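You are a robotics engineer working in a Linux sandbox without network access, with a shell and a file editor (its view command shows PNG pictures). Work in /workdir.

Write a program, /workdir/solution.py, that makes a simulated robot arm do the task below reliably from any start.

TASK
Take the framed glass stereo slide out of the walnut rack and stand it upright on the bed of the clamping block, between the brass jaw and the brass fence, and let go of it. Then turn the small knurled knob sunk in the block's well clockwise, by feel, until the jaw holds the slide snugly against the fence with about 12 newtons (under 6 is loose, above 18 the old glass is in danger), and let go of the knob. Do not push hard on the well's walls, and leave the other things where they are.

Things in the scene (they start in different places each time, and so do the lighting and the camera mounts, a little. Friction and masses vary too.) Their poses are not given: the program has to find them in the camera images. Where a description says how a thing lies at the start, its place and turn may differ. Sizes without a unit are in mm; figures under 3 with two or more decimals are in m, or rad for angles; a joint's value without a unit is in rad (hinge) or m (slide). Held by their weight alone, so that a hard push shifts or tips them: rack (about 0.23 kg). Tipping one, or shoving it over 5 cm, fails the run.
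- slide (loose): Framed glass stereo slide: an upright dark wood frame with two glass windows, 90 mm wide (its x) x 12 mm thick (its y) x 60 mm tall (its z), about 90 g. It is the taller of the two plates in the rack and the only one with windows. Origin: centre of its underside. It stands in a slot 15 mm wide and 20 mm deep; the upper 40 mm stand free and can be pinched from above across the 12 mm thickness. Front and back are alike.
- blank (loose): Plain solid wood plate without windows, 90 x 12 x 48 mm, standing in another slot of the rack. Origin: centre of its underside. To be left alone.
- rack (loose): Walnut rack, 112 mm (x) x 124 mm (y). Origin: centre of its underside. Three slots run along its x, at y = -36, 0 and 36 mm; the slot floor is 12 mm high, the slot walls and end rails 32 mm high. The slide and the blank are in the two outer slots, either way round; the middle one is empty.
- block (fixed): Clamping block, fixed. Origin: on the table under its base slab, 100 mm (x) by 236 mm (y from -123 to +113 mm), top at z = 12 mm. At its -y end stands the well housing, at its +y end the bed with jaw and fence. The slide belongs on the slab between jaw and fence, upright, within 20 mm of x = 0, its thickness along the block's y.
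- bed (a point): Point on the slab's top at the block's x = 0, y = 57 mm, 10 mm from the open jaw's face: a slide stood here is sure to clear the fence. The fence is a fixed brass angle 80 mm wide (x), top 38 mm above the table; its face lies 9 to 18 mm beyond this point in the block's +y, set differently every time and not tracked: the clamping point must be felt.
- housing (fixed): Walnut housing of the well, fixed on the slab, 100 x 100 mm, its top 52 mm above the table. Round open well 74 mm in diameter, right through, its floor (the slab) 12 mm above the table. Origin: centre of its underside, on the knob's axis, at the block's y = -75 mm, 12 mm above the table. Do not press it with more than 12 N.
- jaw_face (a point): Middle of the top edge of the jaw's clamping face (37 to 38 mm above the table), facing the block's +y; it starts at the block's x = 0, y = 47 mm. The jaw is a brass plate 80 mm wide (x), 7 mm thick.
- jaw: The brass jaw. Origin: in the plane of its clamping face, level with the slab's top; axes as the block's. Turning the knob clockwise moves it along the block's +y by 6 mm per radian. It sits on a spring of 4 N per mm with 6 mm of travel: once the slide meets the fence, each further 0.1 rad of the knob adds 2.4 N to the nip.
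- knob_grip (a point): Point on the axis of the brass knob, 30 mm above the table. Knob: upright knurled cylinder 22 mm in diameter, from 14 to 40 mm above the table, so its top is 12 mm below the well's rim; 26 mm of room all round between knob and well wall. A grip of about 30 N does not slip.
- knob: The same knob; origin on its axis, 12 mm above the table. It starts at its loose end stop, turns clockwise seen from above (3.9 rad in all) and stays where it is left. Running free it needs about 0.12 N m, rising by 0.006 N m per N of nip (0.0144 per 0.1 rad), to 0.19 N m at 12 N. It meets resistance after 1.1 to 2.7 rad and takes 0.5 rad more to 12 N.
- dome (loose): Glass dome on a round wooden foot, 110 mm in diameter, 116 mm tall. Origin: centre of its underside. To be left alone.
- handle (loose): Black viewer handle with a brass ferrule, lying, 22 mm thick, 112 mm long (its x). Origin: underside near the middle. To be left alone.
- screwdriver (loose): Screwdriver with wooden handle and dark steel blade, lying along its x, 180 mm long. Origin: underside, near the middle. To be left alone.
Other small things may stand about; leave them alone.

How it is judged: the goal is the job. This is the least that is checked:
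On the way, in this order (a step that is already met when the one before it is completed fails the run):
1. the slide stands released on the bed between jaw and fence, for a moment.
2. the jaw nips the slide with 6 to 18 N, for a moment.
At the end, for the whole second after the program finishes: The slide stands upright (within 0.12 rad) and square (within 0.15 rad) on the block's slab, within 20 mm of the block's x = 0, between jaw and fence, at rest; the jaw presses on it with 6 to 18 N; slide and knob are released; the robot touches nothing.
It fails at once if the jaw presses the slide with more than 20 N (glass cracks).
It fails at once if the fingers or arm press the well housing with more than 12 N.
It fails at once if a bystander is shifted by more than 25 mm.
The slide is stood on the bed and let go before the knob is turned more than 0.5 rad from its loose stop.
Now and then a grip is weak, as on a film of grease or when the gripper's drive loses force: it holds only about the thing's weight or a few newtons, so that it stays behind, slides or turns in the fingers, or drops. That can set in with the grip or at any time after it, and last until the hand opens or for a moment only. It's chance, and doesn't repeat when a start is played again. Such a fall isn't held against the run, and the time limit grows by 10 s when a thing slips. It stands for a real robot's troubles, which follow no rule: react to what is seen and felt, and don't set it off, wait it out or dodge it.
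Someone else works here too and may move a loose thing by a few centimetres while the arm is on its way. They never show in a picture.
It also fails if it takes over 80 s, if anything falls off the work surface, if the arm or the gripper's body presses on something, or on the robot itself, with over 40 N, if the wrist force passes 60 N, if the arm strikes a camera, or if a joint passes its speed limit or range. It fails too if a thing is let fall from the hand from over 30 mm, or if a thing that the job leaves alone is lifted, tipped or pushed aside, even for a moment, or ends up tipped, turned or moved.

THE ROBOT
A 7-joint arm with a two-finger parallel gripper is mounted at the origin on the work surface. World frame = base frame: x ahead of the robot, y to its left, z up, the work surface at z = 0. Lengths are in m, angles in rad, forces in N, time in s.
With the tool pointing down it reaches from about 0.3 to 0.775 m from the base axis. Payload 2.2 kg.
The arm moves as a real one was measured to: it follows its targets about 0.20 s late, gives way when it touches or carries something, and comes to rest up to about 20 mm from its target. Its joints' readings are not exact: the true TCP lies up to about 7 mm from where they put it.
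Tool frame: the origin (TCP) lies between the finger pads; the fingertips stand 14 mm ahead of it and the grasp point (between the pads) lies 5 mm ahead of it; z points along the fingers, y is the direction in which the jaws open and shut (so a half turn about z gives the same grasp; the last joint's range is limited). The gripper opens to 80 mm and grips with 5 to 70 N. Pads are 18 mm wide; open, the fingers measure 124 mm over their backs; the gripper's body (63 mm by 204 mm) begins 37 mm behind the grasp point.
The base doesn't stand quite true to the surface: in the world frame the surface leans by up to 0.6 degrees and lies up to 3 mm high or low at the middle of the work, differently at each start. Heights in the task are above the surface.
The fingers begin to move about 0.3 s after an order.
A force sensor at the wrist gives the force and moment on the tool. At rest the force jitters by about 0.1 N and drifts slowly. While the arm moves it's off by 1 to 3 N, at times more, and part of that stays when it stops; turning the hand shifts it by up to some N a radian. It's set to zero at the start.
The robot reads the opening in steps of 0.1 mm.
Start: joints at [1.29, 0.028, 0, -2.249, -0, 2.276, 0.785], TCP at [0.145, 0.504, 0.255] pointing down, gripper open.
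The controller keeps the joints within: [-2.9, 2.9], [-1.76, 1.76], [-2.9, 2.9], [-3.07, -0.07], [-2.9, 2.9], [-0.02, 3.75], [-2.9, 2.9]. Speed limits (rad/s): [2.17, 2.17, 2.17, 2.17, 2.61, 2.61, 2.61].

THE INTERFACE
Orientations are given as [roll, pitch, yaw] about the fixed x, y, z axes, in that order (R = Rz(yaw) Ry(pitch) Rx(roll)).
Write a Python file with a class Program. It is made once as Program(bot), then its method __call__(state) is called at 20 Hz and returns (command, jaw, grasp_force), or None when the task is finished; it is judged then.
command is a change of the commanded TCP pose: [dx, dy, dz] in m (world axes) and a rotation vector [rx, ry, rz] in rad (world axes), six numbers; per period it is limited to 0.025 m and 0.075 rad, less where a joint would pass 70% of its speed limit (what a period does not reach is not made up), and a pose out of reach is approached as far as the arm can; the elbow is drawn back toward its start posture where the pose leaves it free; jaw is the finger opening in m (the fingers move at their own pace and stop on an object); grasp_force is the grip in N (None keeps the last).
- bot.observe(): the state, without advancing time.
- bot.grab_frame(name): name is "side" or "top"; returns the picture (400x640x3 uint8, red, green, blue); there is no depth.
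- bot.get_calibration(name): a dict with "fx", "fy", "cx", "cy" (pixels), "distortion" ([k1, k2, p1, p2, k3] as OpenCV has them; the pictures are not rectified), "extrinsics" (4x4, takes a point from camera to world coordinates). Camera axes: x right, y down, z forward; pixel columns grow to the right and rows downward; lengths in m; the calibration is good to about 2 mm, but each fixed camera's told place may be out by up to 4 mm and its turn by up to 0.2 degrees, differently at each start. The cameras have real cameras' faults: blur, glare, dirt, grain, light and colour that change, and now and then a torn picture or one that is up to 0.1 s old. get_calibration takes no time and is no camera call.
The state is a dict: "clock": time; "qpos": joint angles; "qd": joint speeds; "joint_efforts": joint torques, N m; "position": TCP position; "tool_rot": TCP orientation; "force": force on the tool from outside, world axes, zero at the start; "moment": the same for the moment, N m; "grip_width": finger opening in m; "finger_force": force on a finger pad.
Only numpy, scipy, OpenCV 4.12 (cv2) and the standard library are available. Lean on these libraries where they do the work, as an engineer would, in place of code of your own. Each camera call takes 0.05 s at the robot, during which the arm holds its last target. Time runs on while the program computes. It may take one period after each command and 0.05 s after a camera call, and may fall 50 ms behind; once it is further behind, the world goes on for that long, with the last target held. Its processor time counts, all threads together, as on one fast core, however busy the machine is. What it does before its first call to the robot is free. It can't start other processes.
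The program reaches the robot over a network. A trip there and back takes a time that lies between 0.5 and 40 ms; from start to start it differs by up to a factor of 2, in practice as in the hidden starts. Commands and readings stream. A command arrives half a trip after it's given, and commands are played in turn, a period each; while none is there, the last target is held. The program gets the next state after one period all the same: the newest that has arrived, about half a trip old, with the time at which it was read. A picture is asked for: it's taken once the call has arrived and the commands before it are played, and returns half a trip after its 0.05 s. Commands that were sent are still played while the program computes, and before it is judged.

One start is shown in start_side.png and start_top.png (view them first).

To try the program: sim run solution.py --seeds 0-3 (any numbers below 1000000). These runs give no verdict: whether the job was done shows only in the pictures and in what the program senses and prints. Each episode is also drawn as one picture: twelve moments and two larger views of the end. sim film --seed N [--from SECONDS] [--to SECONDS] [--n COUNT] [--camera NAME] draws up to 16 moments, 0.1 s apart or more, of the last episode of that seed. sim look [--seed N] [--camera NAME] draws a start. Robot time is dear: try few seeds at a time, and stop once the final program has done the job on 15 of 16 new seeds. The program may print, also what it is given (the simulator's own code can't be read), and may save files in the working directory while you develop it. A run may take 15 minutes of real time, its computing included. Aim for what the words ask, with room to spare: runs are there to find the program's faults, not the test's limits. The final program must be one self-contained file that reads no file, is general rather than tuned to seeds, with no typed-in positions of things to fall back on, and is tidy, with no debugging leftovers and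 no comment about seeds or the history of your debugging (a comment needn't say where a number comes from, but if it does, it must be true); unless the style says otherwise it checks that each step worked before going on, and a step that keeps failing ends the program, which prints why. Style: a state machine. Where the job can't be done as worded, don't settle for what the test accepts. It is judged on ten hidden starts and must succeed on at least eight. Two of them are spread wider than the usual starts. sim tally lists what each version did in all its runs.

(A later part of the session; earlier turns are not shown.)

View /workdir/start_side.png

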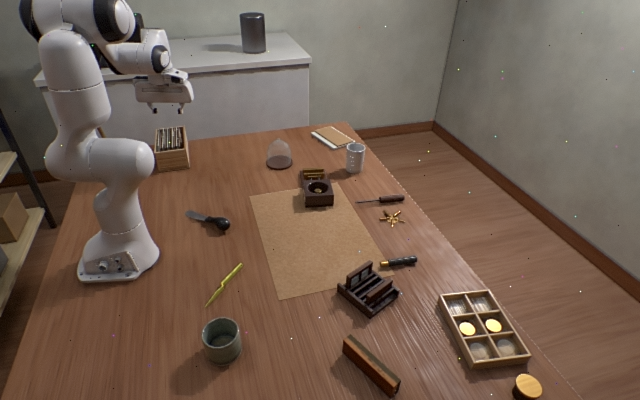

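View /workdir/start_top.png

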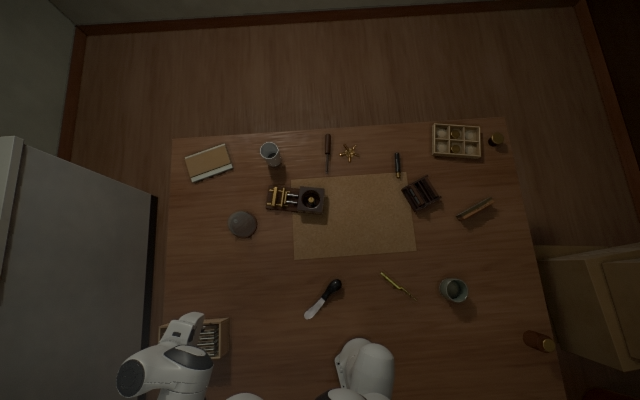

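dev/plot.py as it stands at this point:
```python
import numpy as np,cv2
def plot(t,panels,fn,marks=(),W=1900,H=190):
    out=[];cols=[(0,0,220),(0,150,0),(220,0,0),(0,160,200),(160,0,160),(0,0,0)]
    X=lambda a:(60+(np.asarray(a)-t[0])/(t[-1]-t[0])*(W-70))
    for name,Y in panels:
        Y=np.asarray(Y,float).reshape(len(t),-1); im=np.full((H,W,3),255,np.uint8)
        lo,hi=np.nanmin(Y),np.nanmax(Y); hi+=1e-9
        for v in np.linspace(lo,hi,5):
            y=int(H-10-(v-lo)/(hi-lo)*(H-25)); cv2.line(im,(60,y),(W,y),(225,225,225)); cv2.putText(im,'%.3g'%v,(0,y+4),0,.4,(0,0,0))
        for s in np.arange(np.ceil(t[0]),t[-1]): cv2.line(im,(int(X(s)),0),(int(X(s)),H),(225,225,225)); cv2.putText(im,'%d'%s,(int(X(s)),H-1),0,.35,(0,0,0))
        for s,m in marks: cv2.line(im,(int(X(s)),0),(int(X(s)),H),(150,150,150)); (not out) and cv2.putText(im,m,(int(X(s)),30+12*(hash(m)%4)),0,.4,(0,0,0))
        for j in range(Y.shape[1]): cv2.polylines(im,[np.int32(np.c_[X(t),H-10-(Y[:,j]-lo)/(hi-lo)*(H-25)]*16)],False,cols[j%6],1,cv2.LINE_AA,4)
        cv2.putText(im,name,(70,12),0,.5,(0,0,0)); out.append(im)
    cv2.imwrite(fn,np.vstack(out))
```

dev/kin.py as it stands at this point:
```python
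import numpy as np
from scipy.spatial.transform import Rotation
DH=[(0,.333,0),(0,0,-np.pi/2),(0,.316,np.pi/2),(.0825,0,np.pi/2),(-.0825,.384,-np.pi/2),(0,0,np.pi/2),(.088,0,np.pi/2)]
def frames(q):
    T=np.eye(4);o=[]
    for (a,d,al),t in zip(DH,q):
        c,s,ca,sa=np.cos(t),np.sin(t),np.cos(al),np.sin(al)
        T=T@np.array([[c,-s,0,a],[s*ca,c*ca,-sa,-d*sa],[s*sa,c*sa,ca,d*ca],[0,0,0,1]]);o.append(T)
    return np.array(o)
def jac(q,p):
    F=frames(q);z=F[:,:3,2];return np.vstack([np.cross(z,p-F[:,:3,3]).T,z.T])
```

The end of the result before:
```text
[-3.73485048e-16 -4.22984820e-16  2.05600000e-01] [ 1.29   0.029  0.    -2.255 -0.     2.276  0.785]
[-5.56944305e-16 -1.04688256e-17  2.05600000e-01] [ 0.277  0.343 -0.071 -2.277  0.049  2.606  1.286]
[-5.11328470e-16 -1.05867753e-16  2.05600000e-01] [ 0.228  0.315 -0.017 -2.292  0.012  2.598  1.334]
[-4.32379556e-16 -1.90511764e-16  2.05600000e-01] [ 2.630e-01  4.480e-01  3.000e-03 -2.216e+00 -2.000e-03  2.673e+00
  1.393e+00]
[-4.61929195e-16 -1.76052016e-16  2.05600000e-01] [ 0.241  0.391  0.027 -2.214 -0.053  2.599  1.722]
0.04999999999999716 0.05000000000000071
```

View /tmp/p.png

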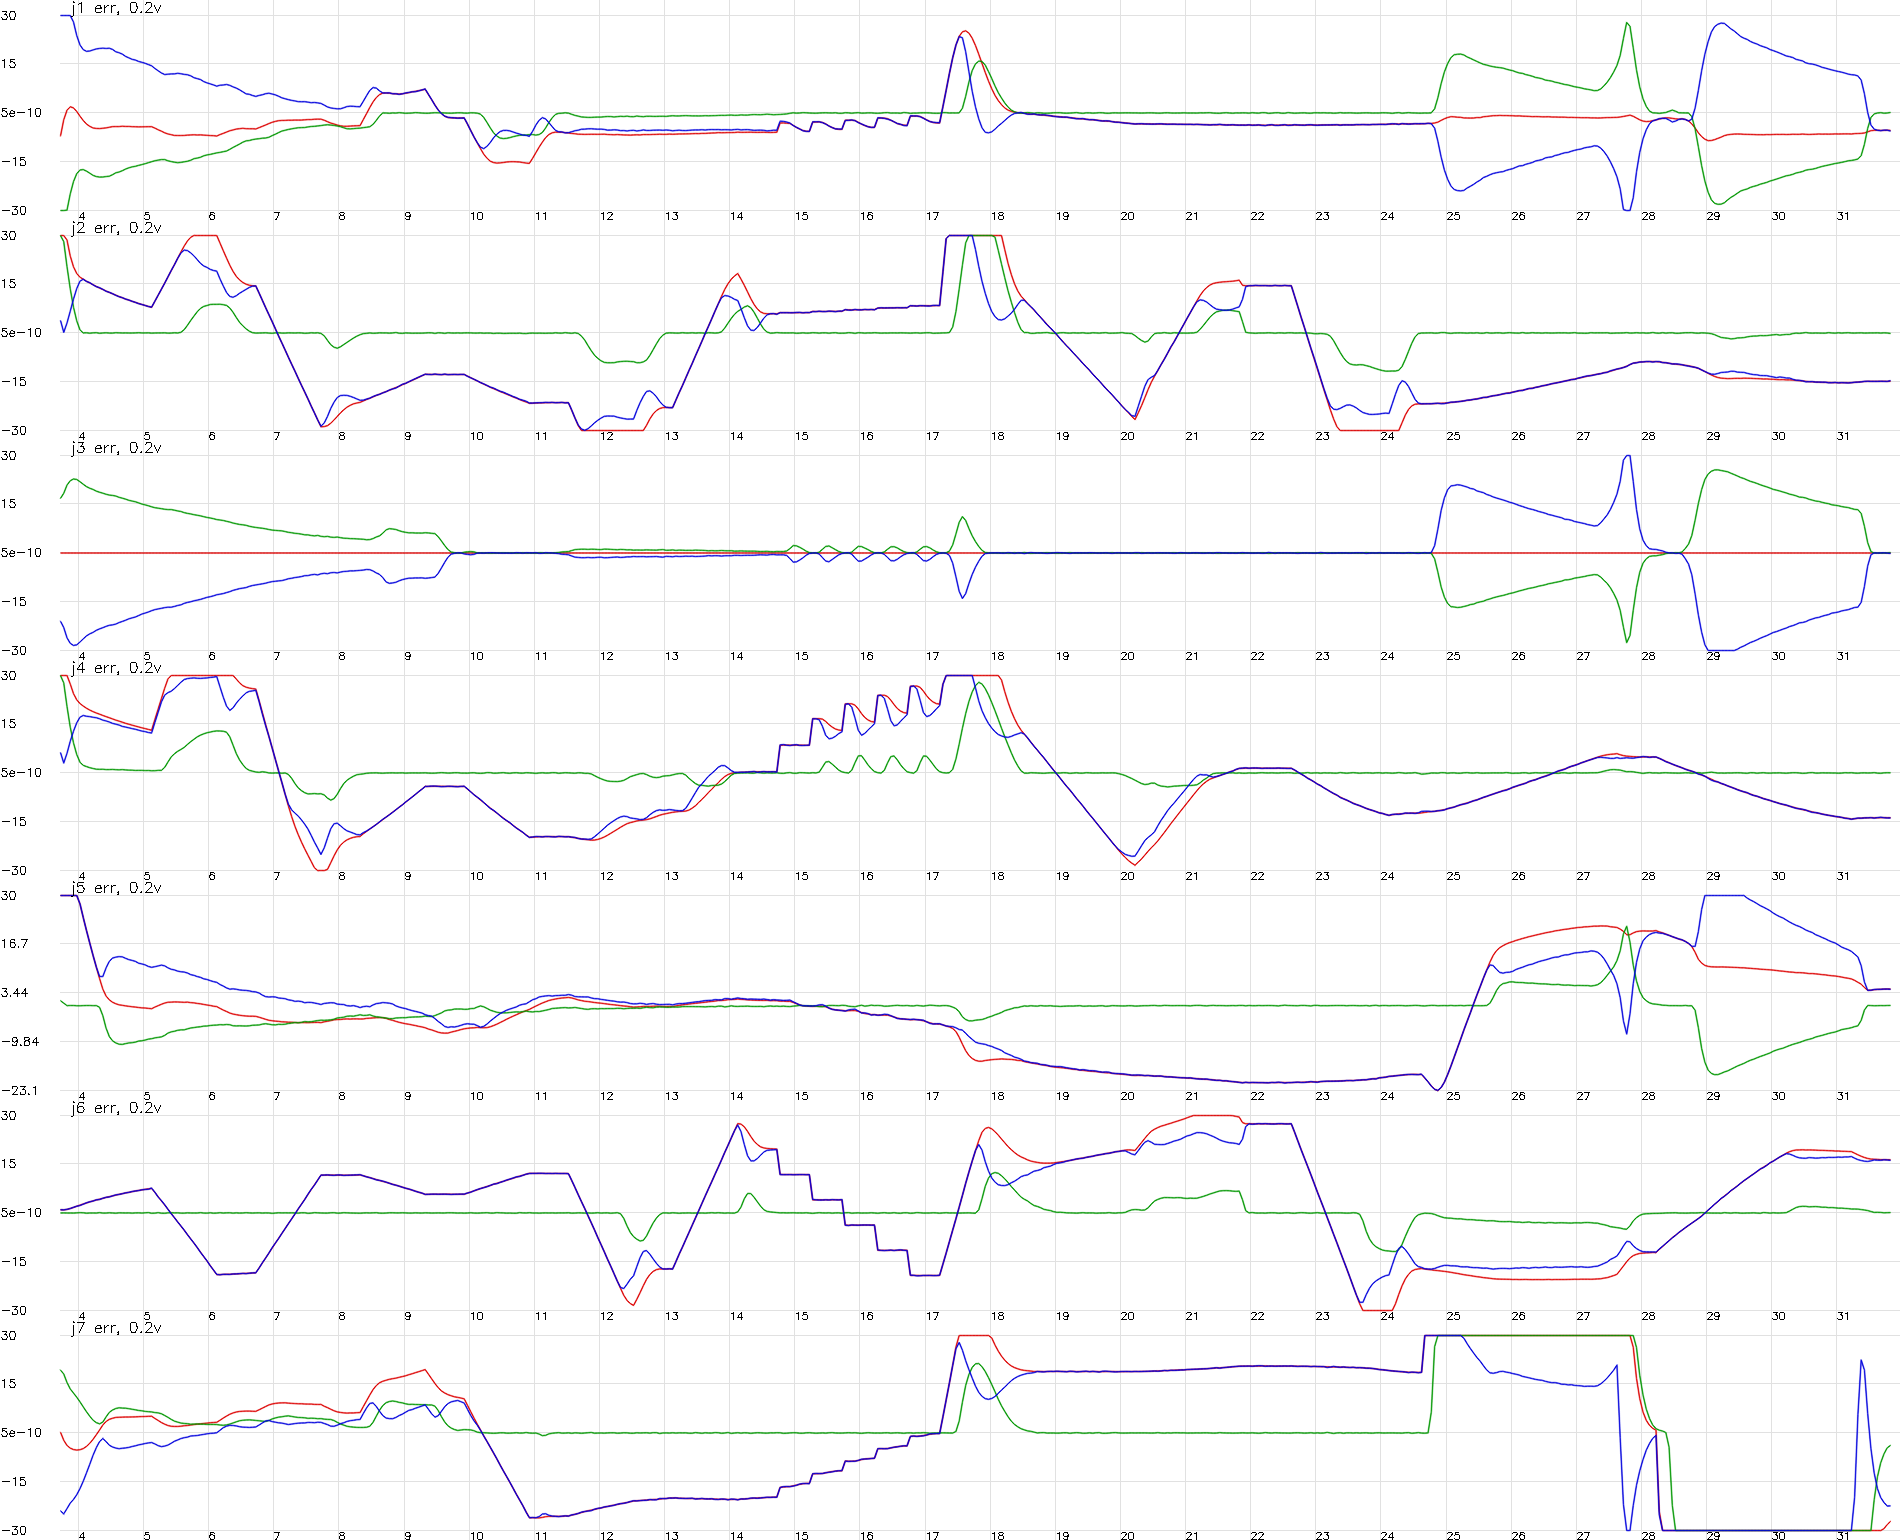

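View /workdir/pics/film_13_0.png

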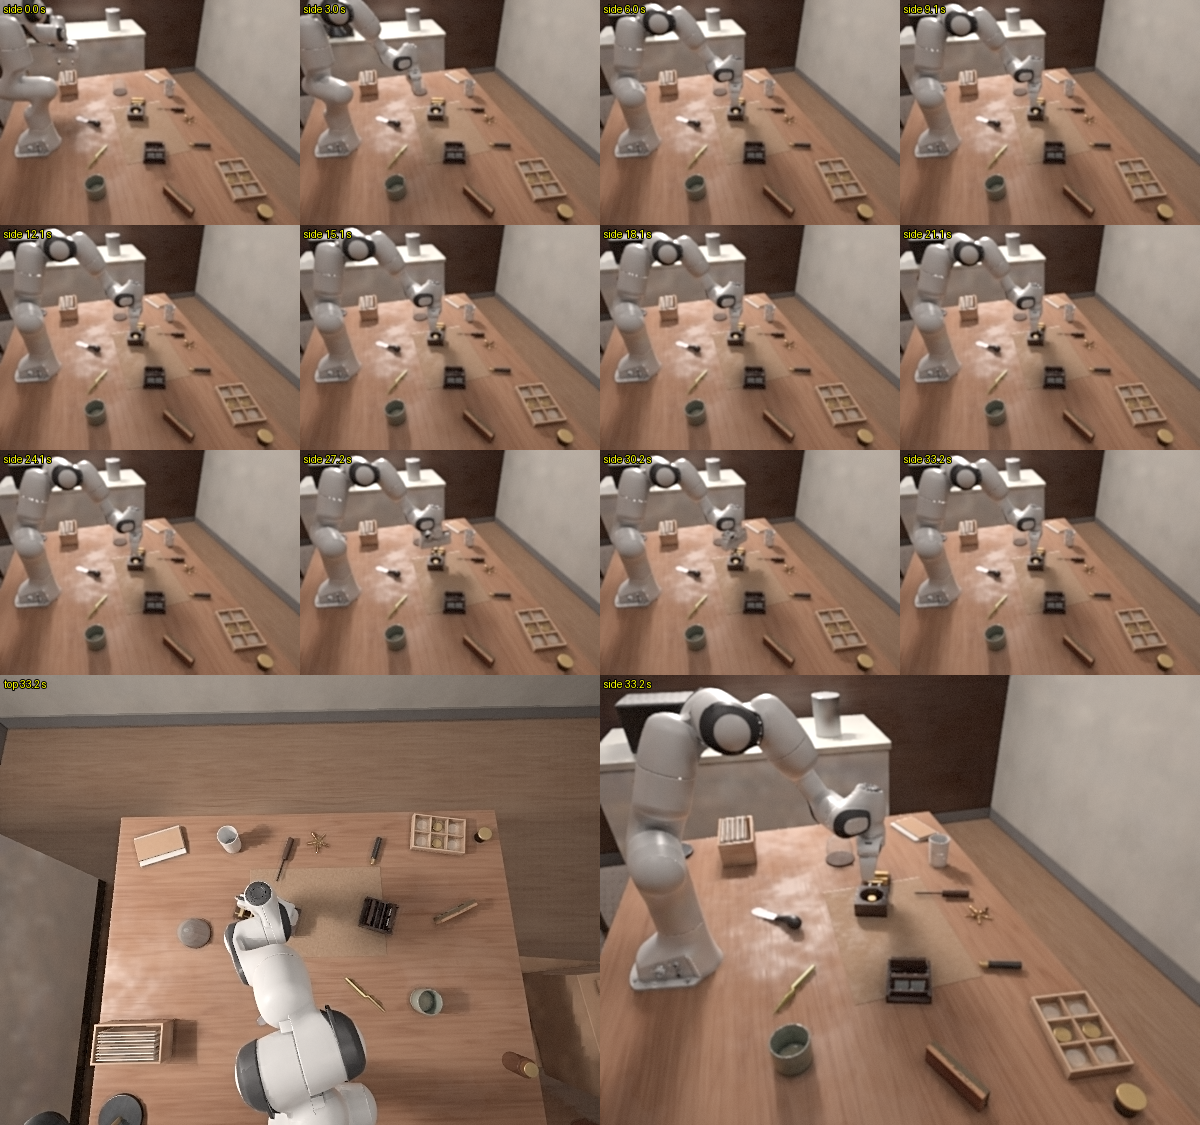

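```bash
cd /workdir/dev; cat > ident.py <<'E'
from plot import *; from kin import *; import pickle
from scipy.optimize import least_squares
LL=pickle.load(open('log1.pkl','rb')); A=lambda k:np.array([l[k] for l in LL]); t=A('clock'); q=A('qpos')
q0=np.array([1.29,0.028,0,-2.249,0,2.276,.785])
def fk(q):
    T=frames(q)[-1]; return T[:3,3]+.2056*T[:3,2],Rotation.from_matrix(T[:3,:3])*Rotation.from_rotvec([0,0,-np.pi/4])
print(fk(q0)[0],fk(q[0])[1].as_euler('xyz'),LL[0]['tool_rot'],LL[0]['position'])
def ik(k,useq0):
    qd=(q0 if useq0 else q[0]).copy(); p0,R0=fk(qd); dp=p0-LL[0]['position']; dR=Rotation.from_euler('xyz',LL[0]['tool_rot']).inv()*R0; o=[]
    for l in LL:
        for it in range(2):
            p,R=fk(qd); J=jac(qd,p); Ji=np.linalg.pinv(J)
            e=np.r_[l['cp']+dp-p,(Rotation.from_euler('xyz',l['cr'])*dR*R.inv()).as_rotvec()]
            qd=qd+Ji@e+(it==0)*k*(np.eye(7)-Ji@J)@(q0-qd)
        o.append(qd)
    return np.array(o)
for k in (.01,.015,.02,.025,.03,.05): print(k,np.std((ik(k,1)-q)[70:,2]))
v=np.gradient(q,axis=0)*20
Js=np.array([jac(l['qpos'],frames(l['qpos'])[-1][:3,3]+.107*frames(l['qpos'])[-1][:3,2]) for l in LL])
ok=(t>3.5)&((t<21.6)|(t>23.4))
def tau(x,qd):
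    Kq=np.array([40,30,50,25,35,25,10.])*np.exp(x[:7]);Kx=np.repeat([750,15.],3)*np.repeat(np.exp(x[7:9]),3)
    Dq=np.array([4,6,5,5,3,2,1.])*np.exp(x[9:16]);Dx=np.repeat([37,2.],3)*np.repeat(np.exp(x[16:18]),3)
    e=np.array([np.interp(t-x[18],t,qd[:,j]) for j in range(7)]).T-q
    return Kq*e-Dq*v+np.einsum('nij,ni->nj',Js,Kx*np.einsum('nij,nj->ni',Js,e)-Dx*np.einsum('nij,nj->ni',Js,v))
def res(x,qd):
    T=tau(x,qd)-x[26:33];f=x[19:26];mv=np.abs(v)>.004
    r=np.where(mv,T-f*np.sign(v),np.maximum(np.abs(T)-f,0))[ok]/np.abs(f)
    return np.r_[r.ravel(),x[:18]*.5]
best=None
for k in (.018,.02,.025):
  for u in (0,1):
    qd=ik(k,u); x0=np.r_[np.zeros(18),.1,np.ones(7)*.5,np.zeros(7)]
    s=least_squares(res,x0,args=(qd,),loss='soft_l1',f_scale=.2); print(k,u,s.cost)
    if best is None or s.cost<best[0]: best=(s.cost,s.x,qd)
x=best[1];np.set_printoptions(precision=3,suppress=True);print(np.exp(x[:9]),np.exp(x[9:18]),x[18],x[19:26],x[26:])
T=tau(x,best[2]); np.save('x.npy',x)
plot(t[55:],[('j%d'%(j+1),np.clip(np.c_[T[:,j],x[26+j]+x[19+j]*np.sign(v[:,j])*(abs(v[:,j])>.004)],-3,3)[55:]) for j in range(7)],'/tmp/p.png',H=200)
E
python3 ident.py
```

View /tmp/p.png

```text
[0.14543479 0.50425233 0.25445026] [-3.14158913  0.00767767  1.28998118] [-3.14158914  0.00767767  1.28998003] [0.14479256 0.50205631 0.25147086]
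0.01 0.06790051545365702
0.015 0.06633673037965379
0.02 0.06522173499781928
0.025 0.06442153505993907
0.03 0.06384059775670765
0.05 0.06268737329115202
0.018 0 83.08134494640665
0.018 1 84.55270338086264
0.02 0 83.04229857176882
0.02 1 84.52519633817431
0.025 0 82.91478479608388
0.025 1 84.41748603779611
[ 1.939 68.749  0.057  6.271  0.104 43.51   0.396  0.166  1.054] [0.816 0.808 0.489 5.06  0.102 0.936 1.552 0.123 0.588] 0.10991438822812503 [113.808  94.222   0.729   3.467   0.956  38.18    0.645] [135.572 121.127  -2.083   0.455   1.947 -49.17   -1.073]
```

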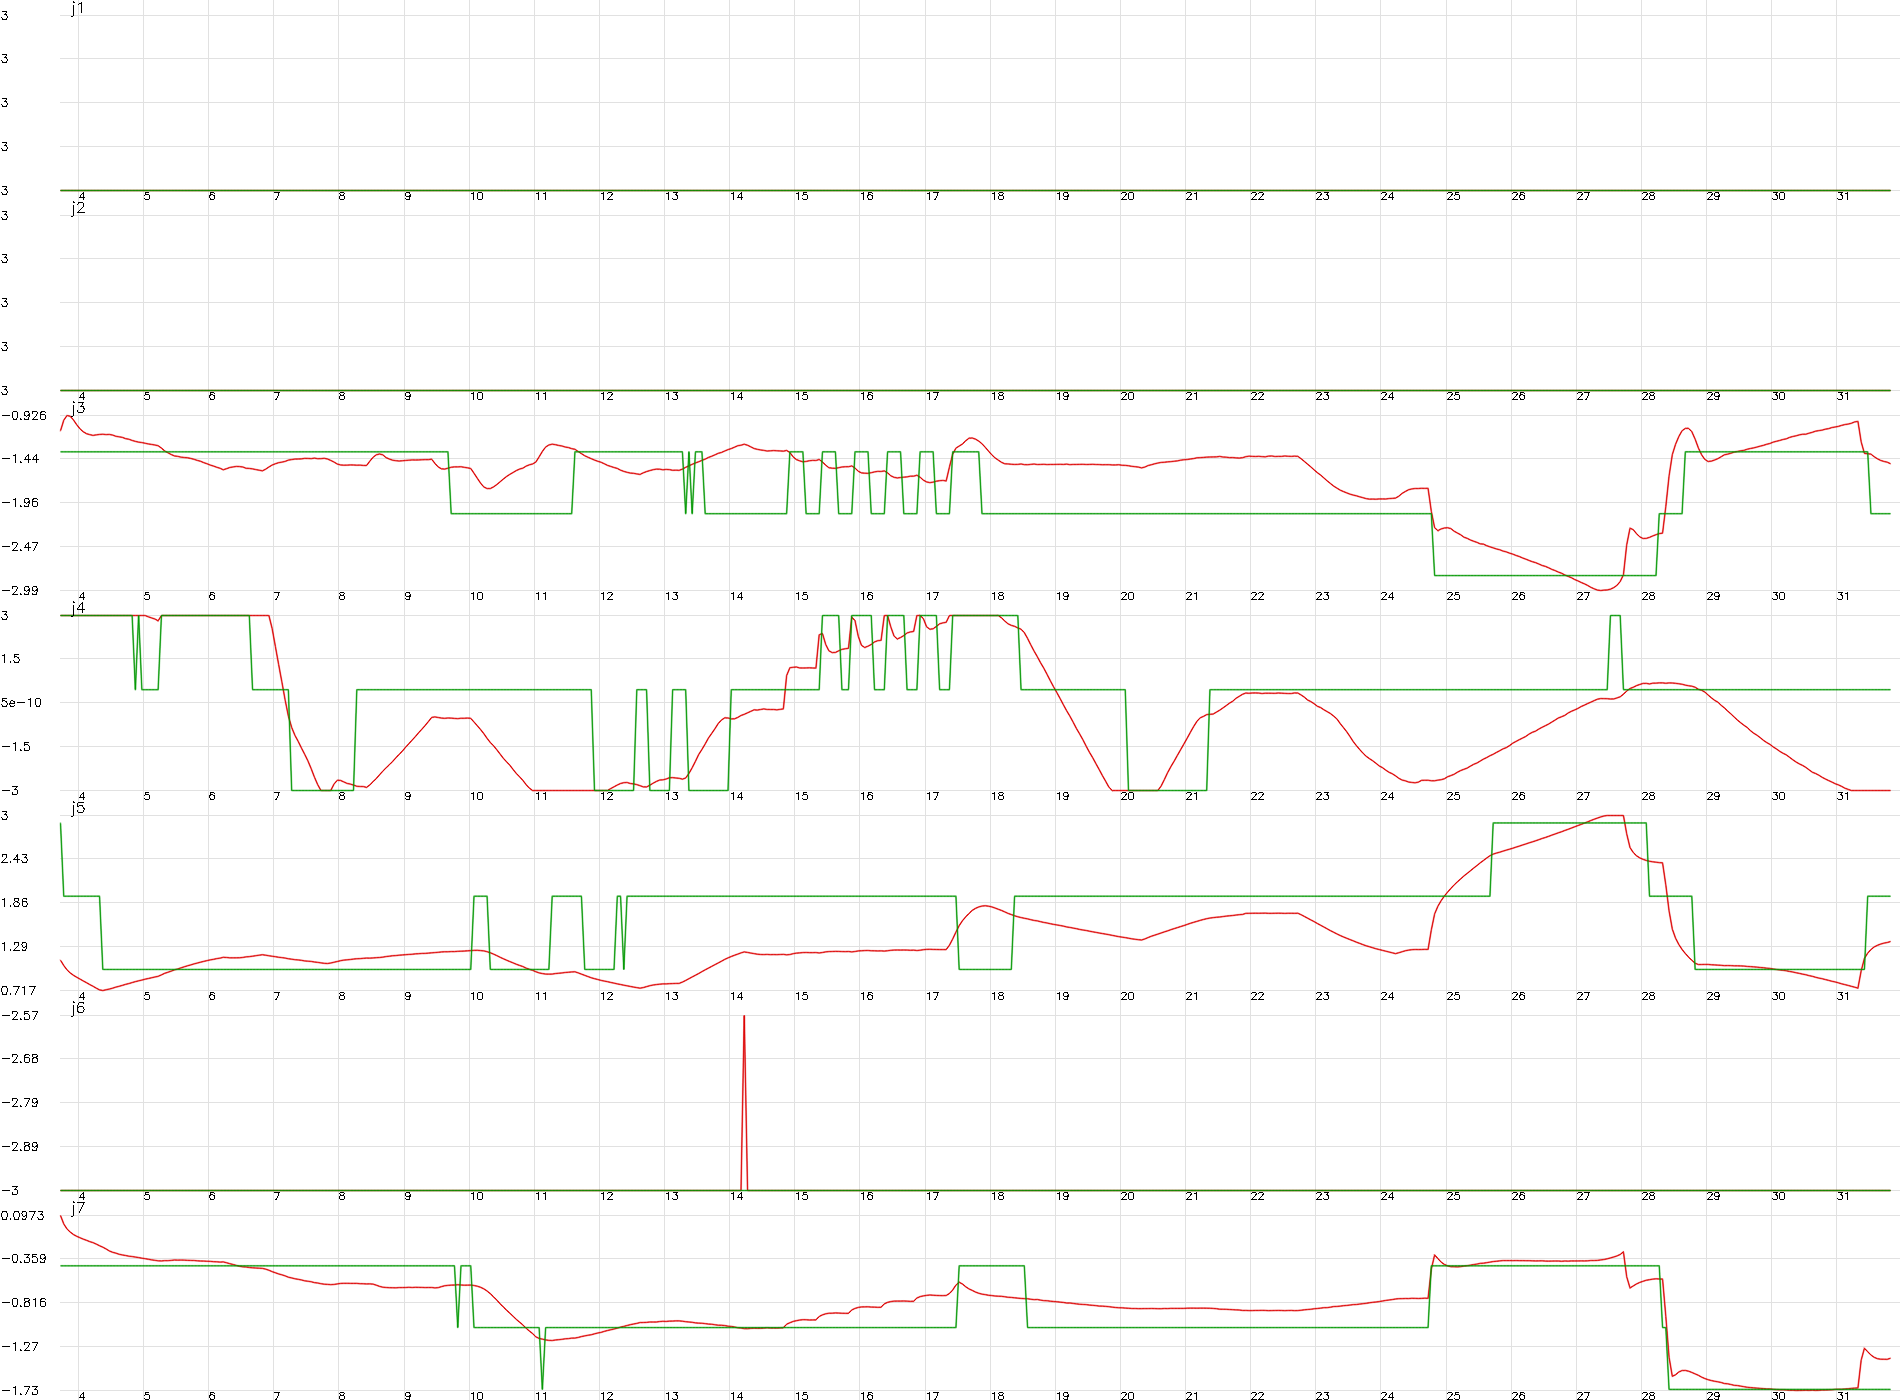

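```bash
cd /workdir/dev; cat > e2_body.py <<'E'

import pickle
def down(yaw): return Rotation.from_euler('xyz',[np.pi,0,yaw])
class Program:
    def __init__(s,bot): s.bot=bot; s.g=None; s.log=[]; s.jaw=0.0; s.G=(0,0,0); s.I=np.zeros(6); s.u=np.zeros(6); s.H=[]; s.n=0
    def __call__(s,st):
        s.st=st; Rm=Rotation.from_euler('xyz',st['tool_rot'])
        if s.g is None:
            s.p=st['position'].copy(); s.R=Rm; s.g=s.run(); s.H=[(s.p,s.R)]*6
        try: p,R=next(s.g)
        except StopIteration:
            pickle.dump(s.log,open('/workdir/dev/log2.pkl','wb')); return None
        c=np.r_[p-s.p,(R*s.R.inv()).as_rotvec()]; s.p=p.copy(); s.R=R
        s.H=s.H[1:]+[(s.p,R)]; pl,Rl=s.H[0]
        e=np.r_[pl-st['position'],(Rl*Rm.inv()).as_rotvec()]
        kp,ki,di=s.G; s.n+=1
        s.I+=ki*.05*e*[1,1,1,.5,.5,.5]; u=s.I+kp*e*[1,1,1,.5,.5,.5]
        ph=s.n*np.pi/2
        u=u+di*np.array([np.sin(ph),np.sin(ph*4/5),np.cos(ph),0,0,0])
        c+=u-s.u; s.u=u
        s.log.append(dict(st,e=e,u=u,pl=pl))
        return c,s.jaw,20
    def mv(s,p,R,T):
        p0,R0=s.p.copy(),s.R; rv=(R*R0.inv()).as_rotvec(); n=int(T*20)
        for i in range(1,n+1):
            u=i/n; u=u*u*(3-2*u); yield p0+(p-p0)*u,Rotation.from_rotvec(rv*u)*R0
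    def lin(s,d,T):
        n=int(T*20)
        for i in range(n): yield s.p+np.array(d)/n,s.R
    def w(s,T):
        for i in range(int(T*20)): yield s.p,s.R
    def run(s):
        s.G=(.5,1,0)
        yield from s.mv(np.array([.56,.05,.16]),down(0),2.2)
        yield from s.w(.3)
        for s.G in ((.8,3,0),(1.5,5,0),(2,8,0),(1,4,.004)):
            yield from s.w(.5)
            for ax in range(3):
                d=np.eye(3)[ax]
                yield from s.lin(d*.012,.8); yield from s.w(.2); yield from s.lin(-d*.012,.6); yield from s.w(.4)
            yield from s.w(.5)
E
cat vision.py e2_body.py > e2.py; cd ..; sim run dev/e2.py --seeds 1; cd dev; python3 -c "
from plot import *; import pickle
L=pickle.load(open('log2.pkl','rb'))[40:]; A=lambda k:np.array([l[k] for l in L]); t=A('clock')
plot(t,[(n,np.c_[A('position')[:,i],A('pl')[:,i]][np.maximum(np.arange(len(t)),10)]*1e3) for i,n in enumerate('xyz')]+[('err',A('e')[:,:3]*1e3),('u',A('u')[:,:3]*1e3),('rot err',A('e')[:,3:]),('F',A('force'))],'/tmp/p.png')"
```

View /tmp/p.png

```text
seed 1: ran (31.81 s)
  peaks (forces smoothed over 0.04 s; joint_speed as a share of its limit): {'wrist_N': 5.72, 'joint_speed': 0.51}
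seed 1 drawn, picture: /workdir/pics/film_14_1.png
1 run
```

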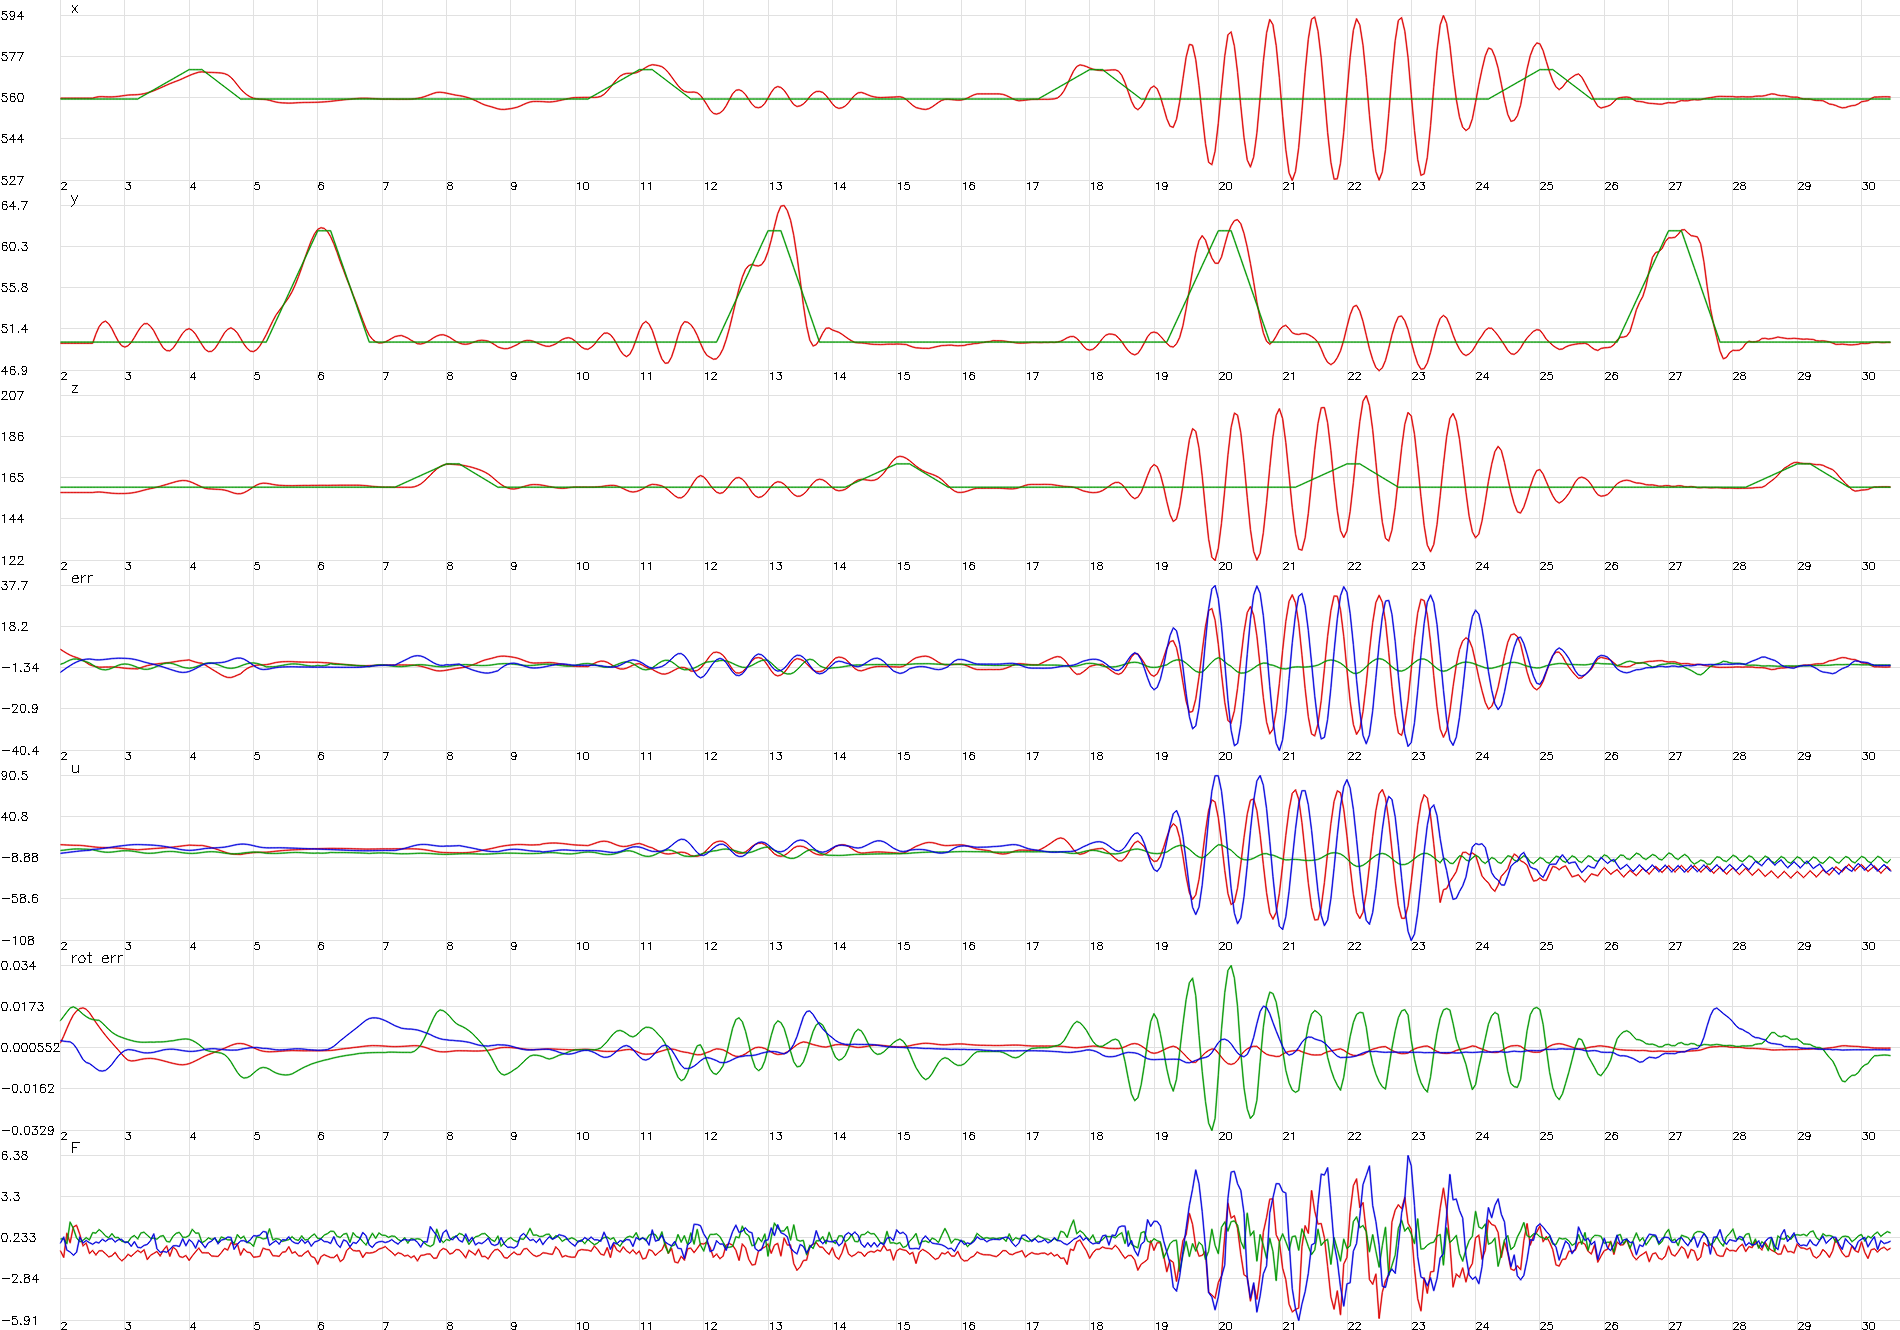

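```bash
cd /workdir/dev; cat > ident2.py <<'E'
from plot import *; from kin import *; import pickle
from scipy.optimize import least_squares
np.set_printoptions(precision=3,suppress=True)
def prep(LL,cp,cR,ok):
    A=lambda k:np.array([l[k] for l in LL]); t=A('clock'); q=A('qpos'); v=np.gradient(q,axis=0)*20
    E=[];Jf=[];dl=2
    for i,l in enumerate(LL):
        k=max(i-dl,0); J=jac(l['qpos'],l['position'])
        e=np.r_[cp[k]-l['position'],(cR[k]*Rotation.from_euler('xyz',l['tool_rot']).inv()).as_rotvec()]
        E.append(np.insert(np.linalg.solve(np.delete(J,2,1),e),2,0)); F=frames(l['qpos'])[-1]; Jf.append(jac(l['qpos'],F[:3,3]+.107*F[:3,2]))
    o=ok(t); return t[o],np.array(E)[o],v[o],np.array(Jf)[o]
L=pickle.load(open('log1.pkl','rb')); D1=prep(L,[l['cp'] for l in L],[Rotation.from_euler('xyz',l['cr']) for l in L],lambda t:(t>4)&((t<21.6)|(t>23.4))&(t<24.6))
L=pickle.load(open('log2.pkl','rb'));D2=prep(L,[L[min(i+5,len(L)-1)]['pl']+L[i]['u'][:3] for i in range(len(L))],[Rotation.from_rotvec(l['u'][3:])*Rotation.from_euler('xyz',[np.pi,0,0]) for l in L],lambda t:(t>3)&(t<11.5))
Kq=np.array([40,30,50,25,35,25,10.]);Dq=np.array([4,6,5,5,3,2,1.])
for D,fn in ((D1,'/tmp/p.png'),(D2,'/tmp/q.png')):
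  t,E,v,J=D
  for kx in (0,200,400,750,1500):
    Kx=np.repeat([kx,15.],3);Dx=np.repeat([37,2.],3)
    T=Kq*E-Dq*v+np.einsum('nij,ni->nj',J,Kx*np.einsum('nij,nj->ni',J,E)-Dx*np.einsum('nij,nj->ni',J,v))
    o=[]
    for j in (1,3,5):
        m=abs(v[:,j])>.006; X=np.c_[np.sign(v[m,j]),np.ones(m.sum()),v[m,j]]; c=np.linalg.lstsq(X,T[m,j],rcond=None)[0]; o.append(np.r_[c,np.std(X@c-T[m,j])/c[0]])
    print(kx,*o)
    if kx==400: plot(t,[('j%d'%(j+1),np.c_[T[:,j],np.sign(v[:,j])*(abs(v[:,j])>.006)]) for j in (1,3,5)],fn,H=200)
E
python3 ident2.py
```

```text
0 [ 0.478 -0.085 -6.182  0.794] [0.151 0.137 4.342 1.851] [0.72  0.028 0.342 0.174]
200 [ 0.818 -0.428 -1.019  0.404] [0.506 0.404 2.315 0.266] [0.664 0.084 0.74  0.088]
400 [ 1.158 -0.771  4.145  0.378] [0.861 0.67  0.288 0.174] [0.608 0.141 1.139 0.039]
750 [ 1.754 -1.371 13.182  0.447] [ 1.483  1.135 -3.259  0.289] [0.511 0.24  1.835 0.264]
1500 [ 3.031 -2.657 32.547  0.545] [  2.815   2.133 -10.859   0.388] [0.303 0.452 3.328 1.29 ]
0 [0.226 0.053 0.338 1.977] [ 0.176  0.215 -0.727  1.464] [ 0.823 -0.342 -3.091  0.193]
200 [ 0.596 -0.377  3.524  0.684] [ 0.572  0.531 -0.793  0.4  ] [ 0.718 -0.206 -0.328  0.112]
400 [ 0.966 -0.808  6.711  0.543] [ 0.968  0.848 -0.859  0.356] [ 0.613 -0.069  2.435  0.044]
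750 [ 1.614 -1.561 12.288  0.557] [ 1.661  1.402 -0.974  0.394] [0.43  0.171 7.271 0.344]
1500 [ 3.003 -3.175 24.239  0.615] [ 3.146  2.589 -1.222  0.44 ] [ 0.037  0.684 17.633 12.21 ]
```

```bash
cd /workdir/dev; python3 - <<'E'
s=open('e2_body.py').read()
s=s.replace("kp,ki,di=s.G","kp,ki,ff,ke=s.G").replace("s.G=(0,0,0)","s.G=(0,0,0,0); s.S=np.zeros(7)").replace("s.G=(.5,1,0)","s.G=(.3,1,.8,0)")
a=s.index("        ph=");b=s.index("        c+=u")
s=s[:a]+'''        F=frames(st['qpos'])[-1]; J=jac(st['qpos'],st['position']); Jf=jac(st['qpos'],F[:3,3]+.107*F[:3,2])
        K=np.diag([40,30,50,25,35,25,10.])+Jf.T@np.diag([400,400,400,15,15,15.])@Jf
        s.S=np.clip(s.S+np.linalg.pinv(J)@(c+ke*.05*e)/.001,-1,1)
        u=u+ff*J@np.linalg.solve(K,s.S*[.3,1.1,.3,.9,.3,.6,.4])
'''+s[b:]
s=s.replace("((.8,3,0),(1.5,5,0),(2,8,0),(1,4,.004))","((.4,2.5,0,0),(.4,2,.85,0),(.3,1.5,.8,1))")
open('e2_body.py','w').write(s)
E
cat vision.py kin.py e2_body.py > e2.py; cd ..; sim run dev/e2.py --seeds 1; cd dev; python3 -c "
from plot import *; import pickle
L=pickle.load(open('log2.pkl','rb'))[40:]; A=lambda k:np.array([l[k] for l in L]); t=A('clock')
plot(t,[(n,np.c_[A('position')[:,i],A('pl')[:,i]][np.maximum(np.arange(len(t)),10)]*1e3) for i,n in enumerate('xyz')]+[('err',A('e')[:,:3]*1e3),('u',A('u')[:,:3]*1e3),('rot err',A('e')[:,3:]),('F',A('force'))],'/tmp/p.png')"
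```

View /tmp/p.png

```text
seed 1: ran (24.81 s)
  peaks (forces smoothed over 0.04 s; joint_speed as a share of its limit): {'wrist_N': 1.06, 'joint_speed': 0.26}
seed 1 drawn, picture: /workdir/pics/film_15_1.png
1 run
```

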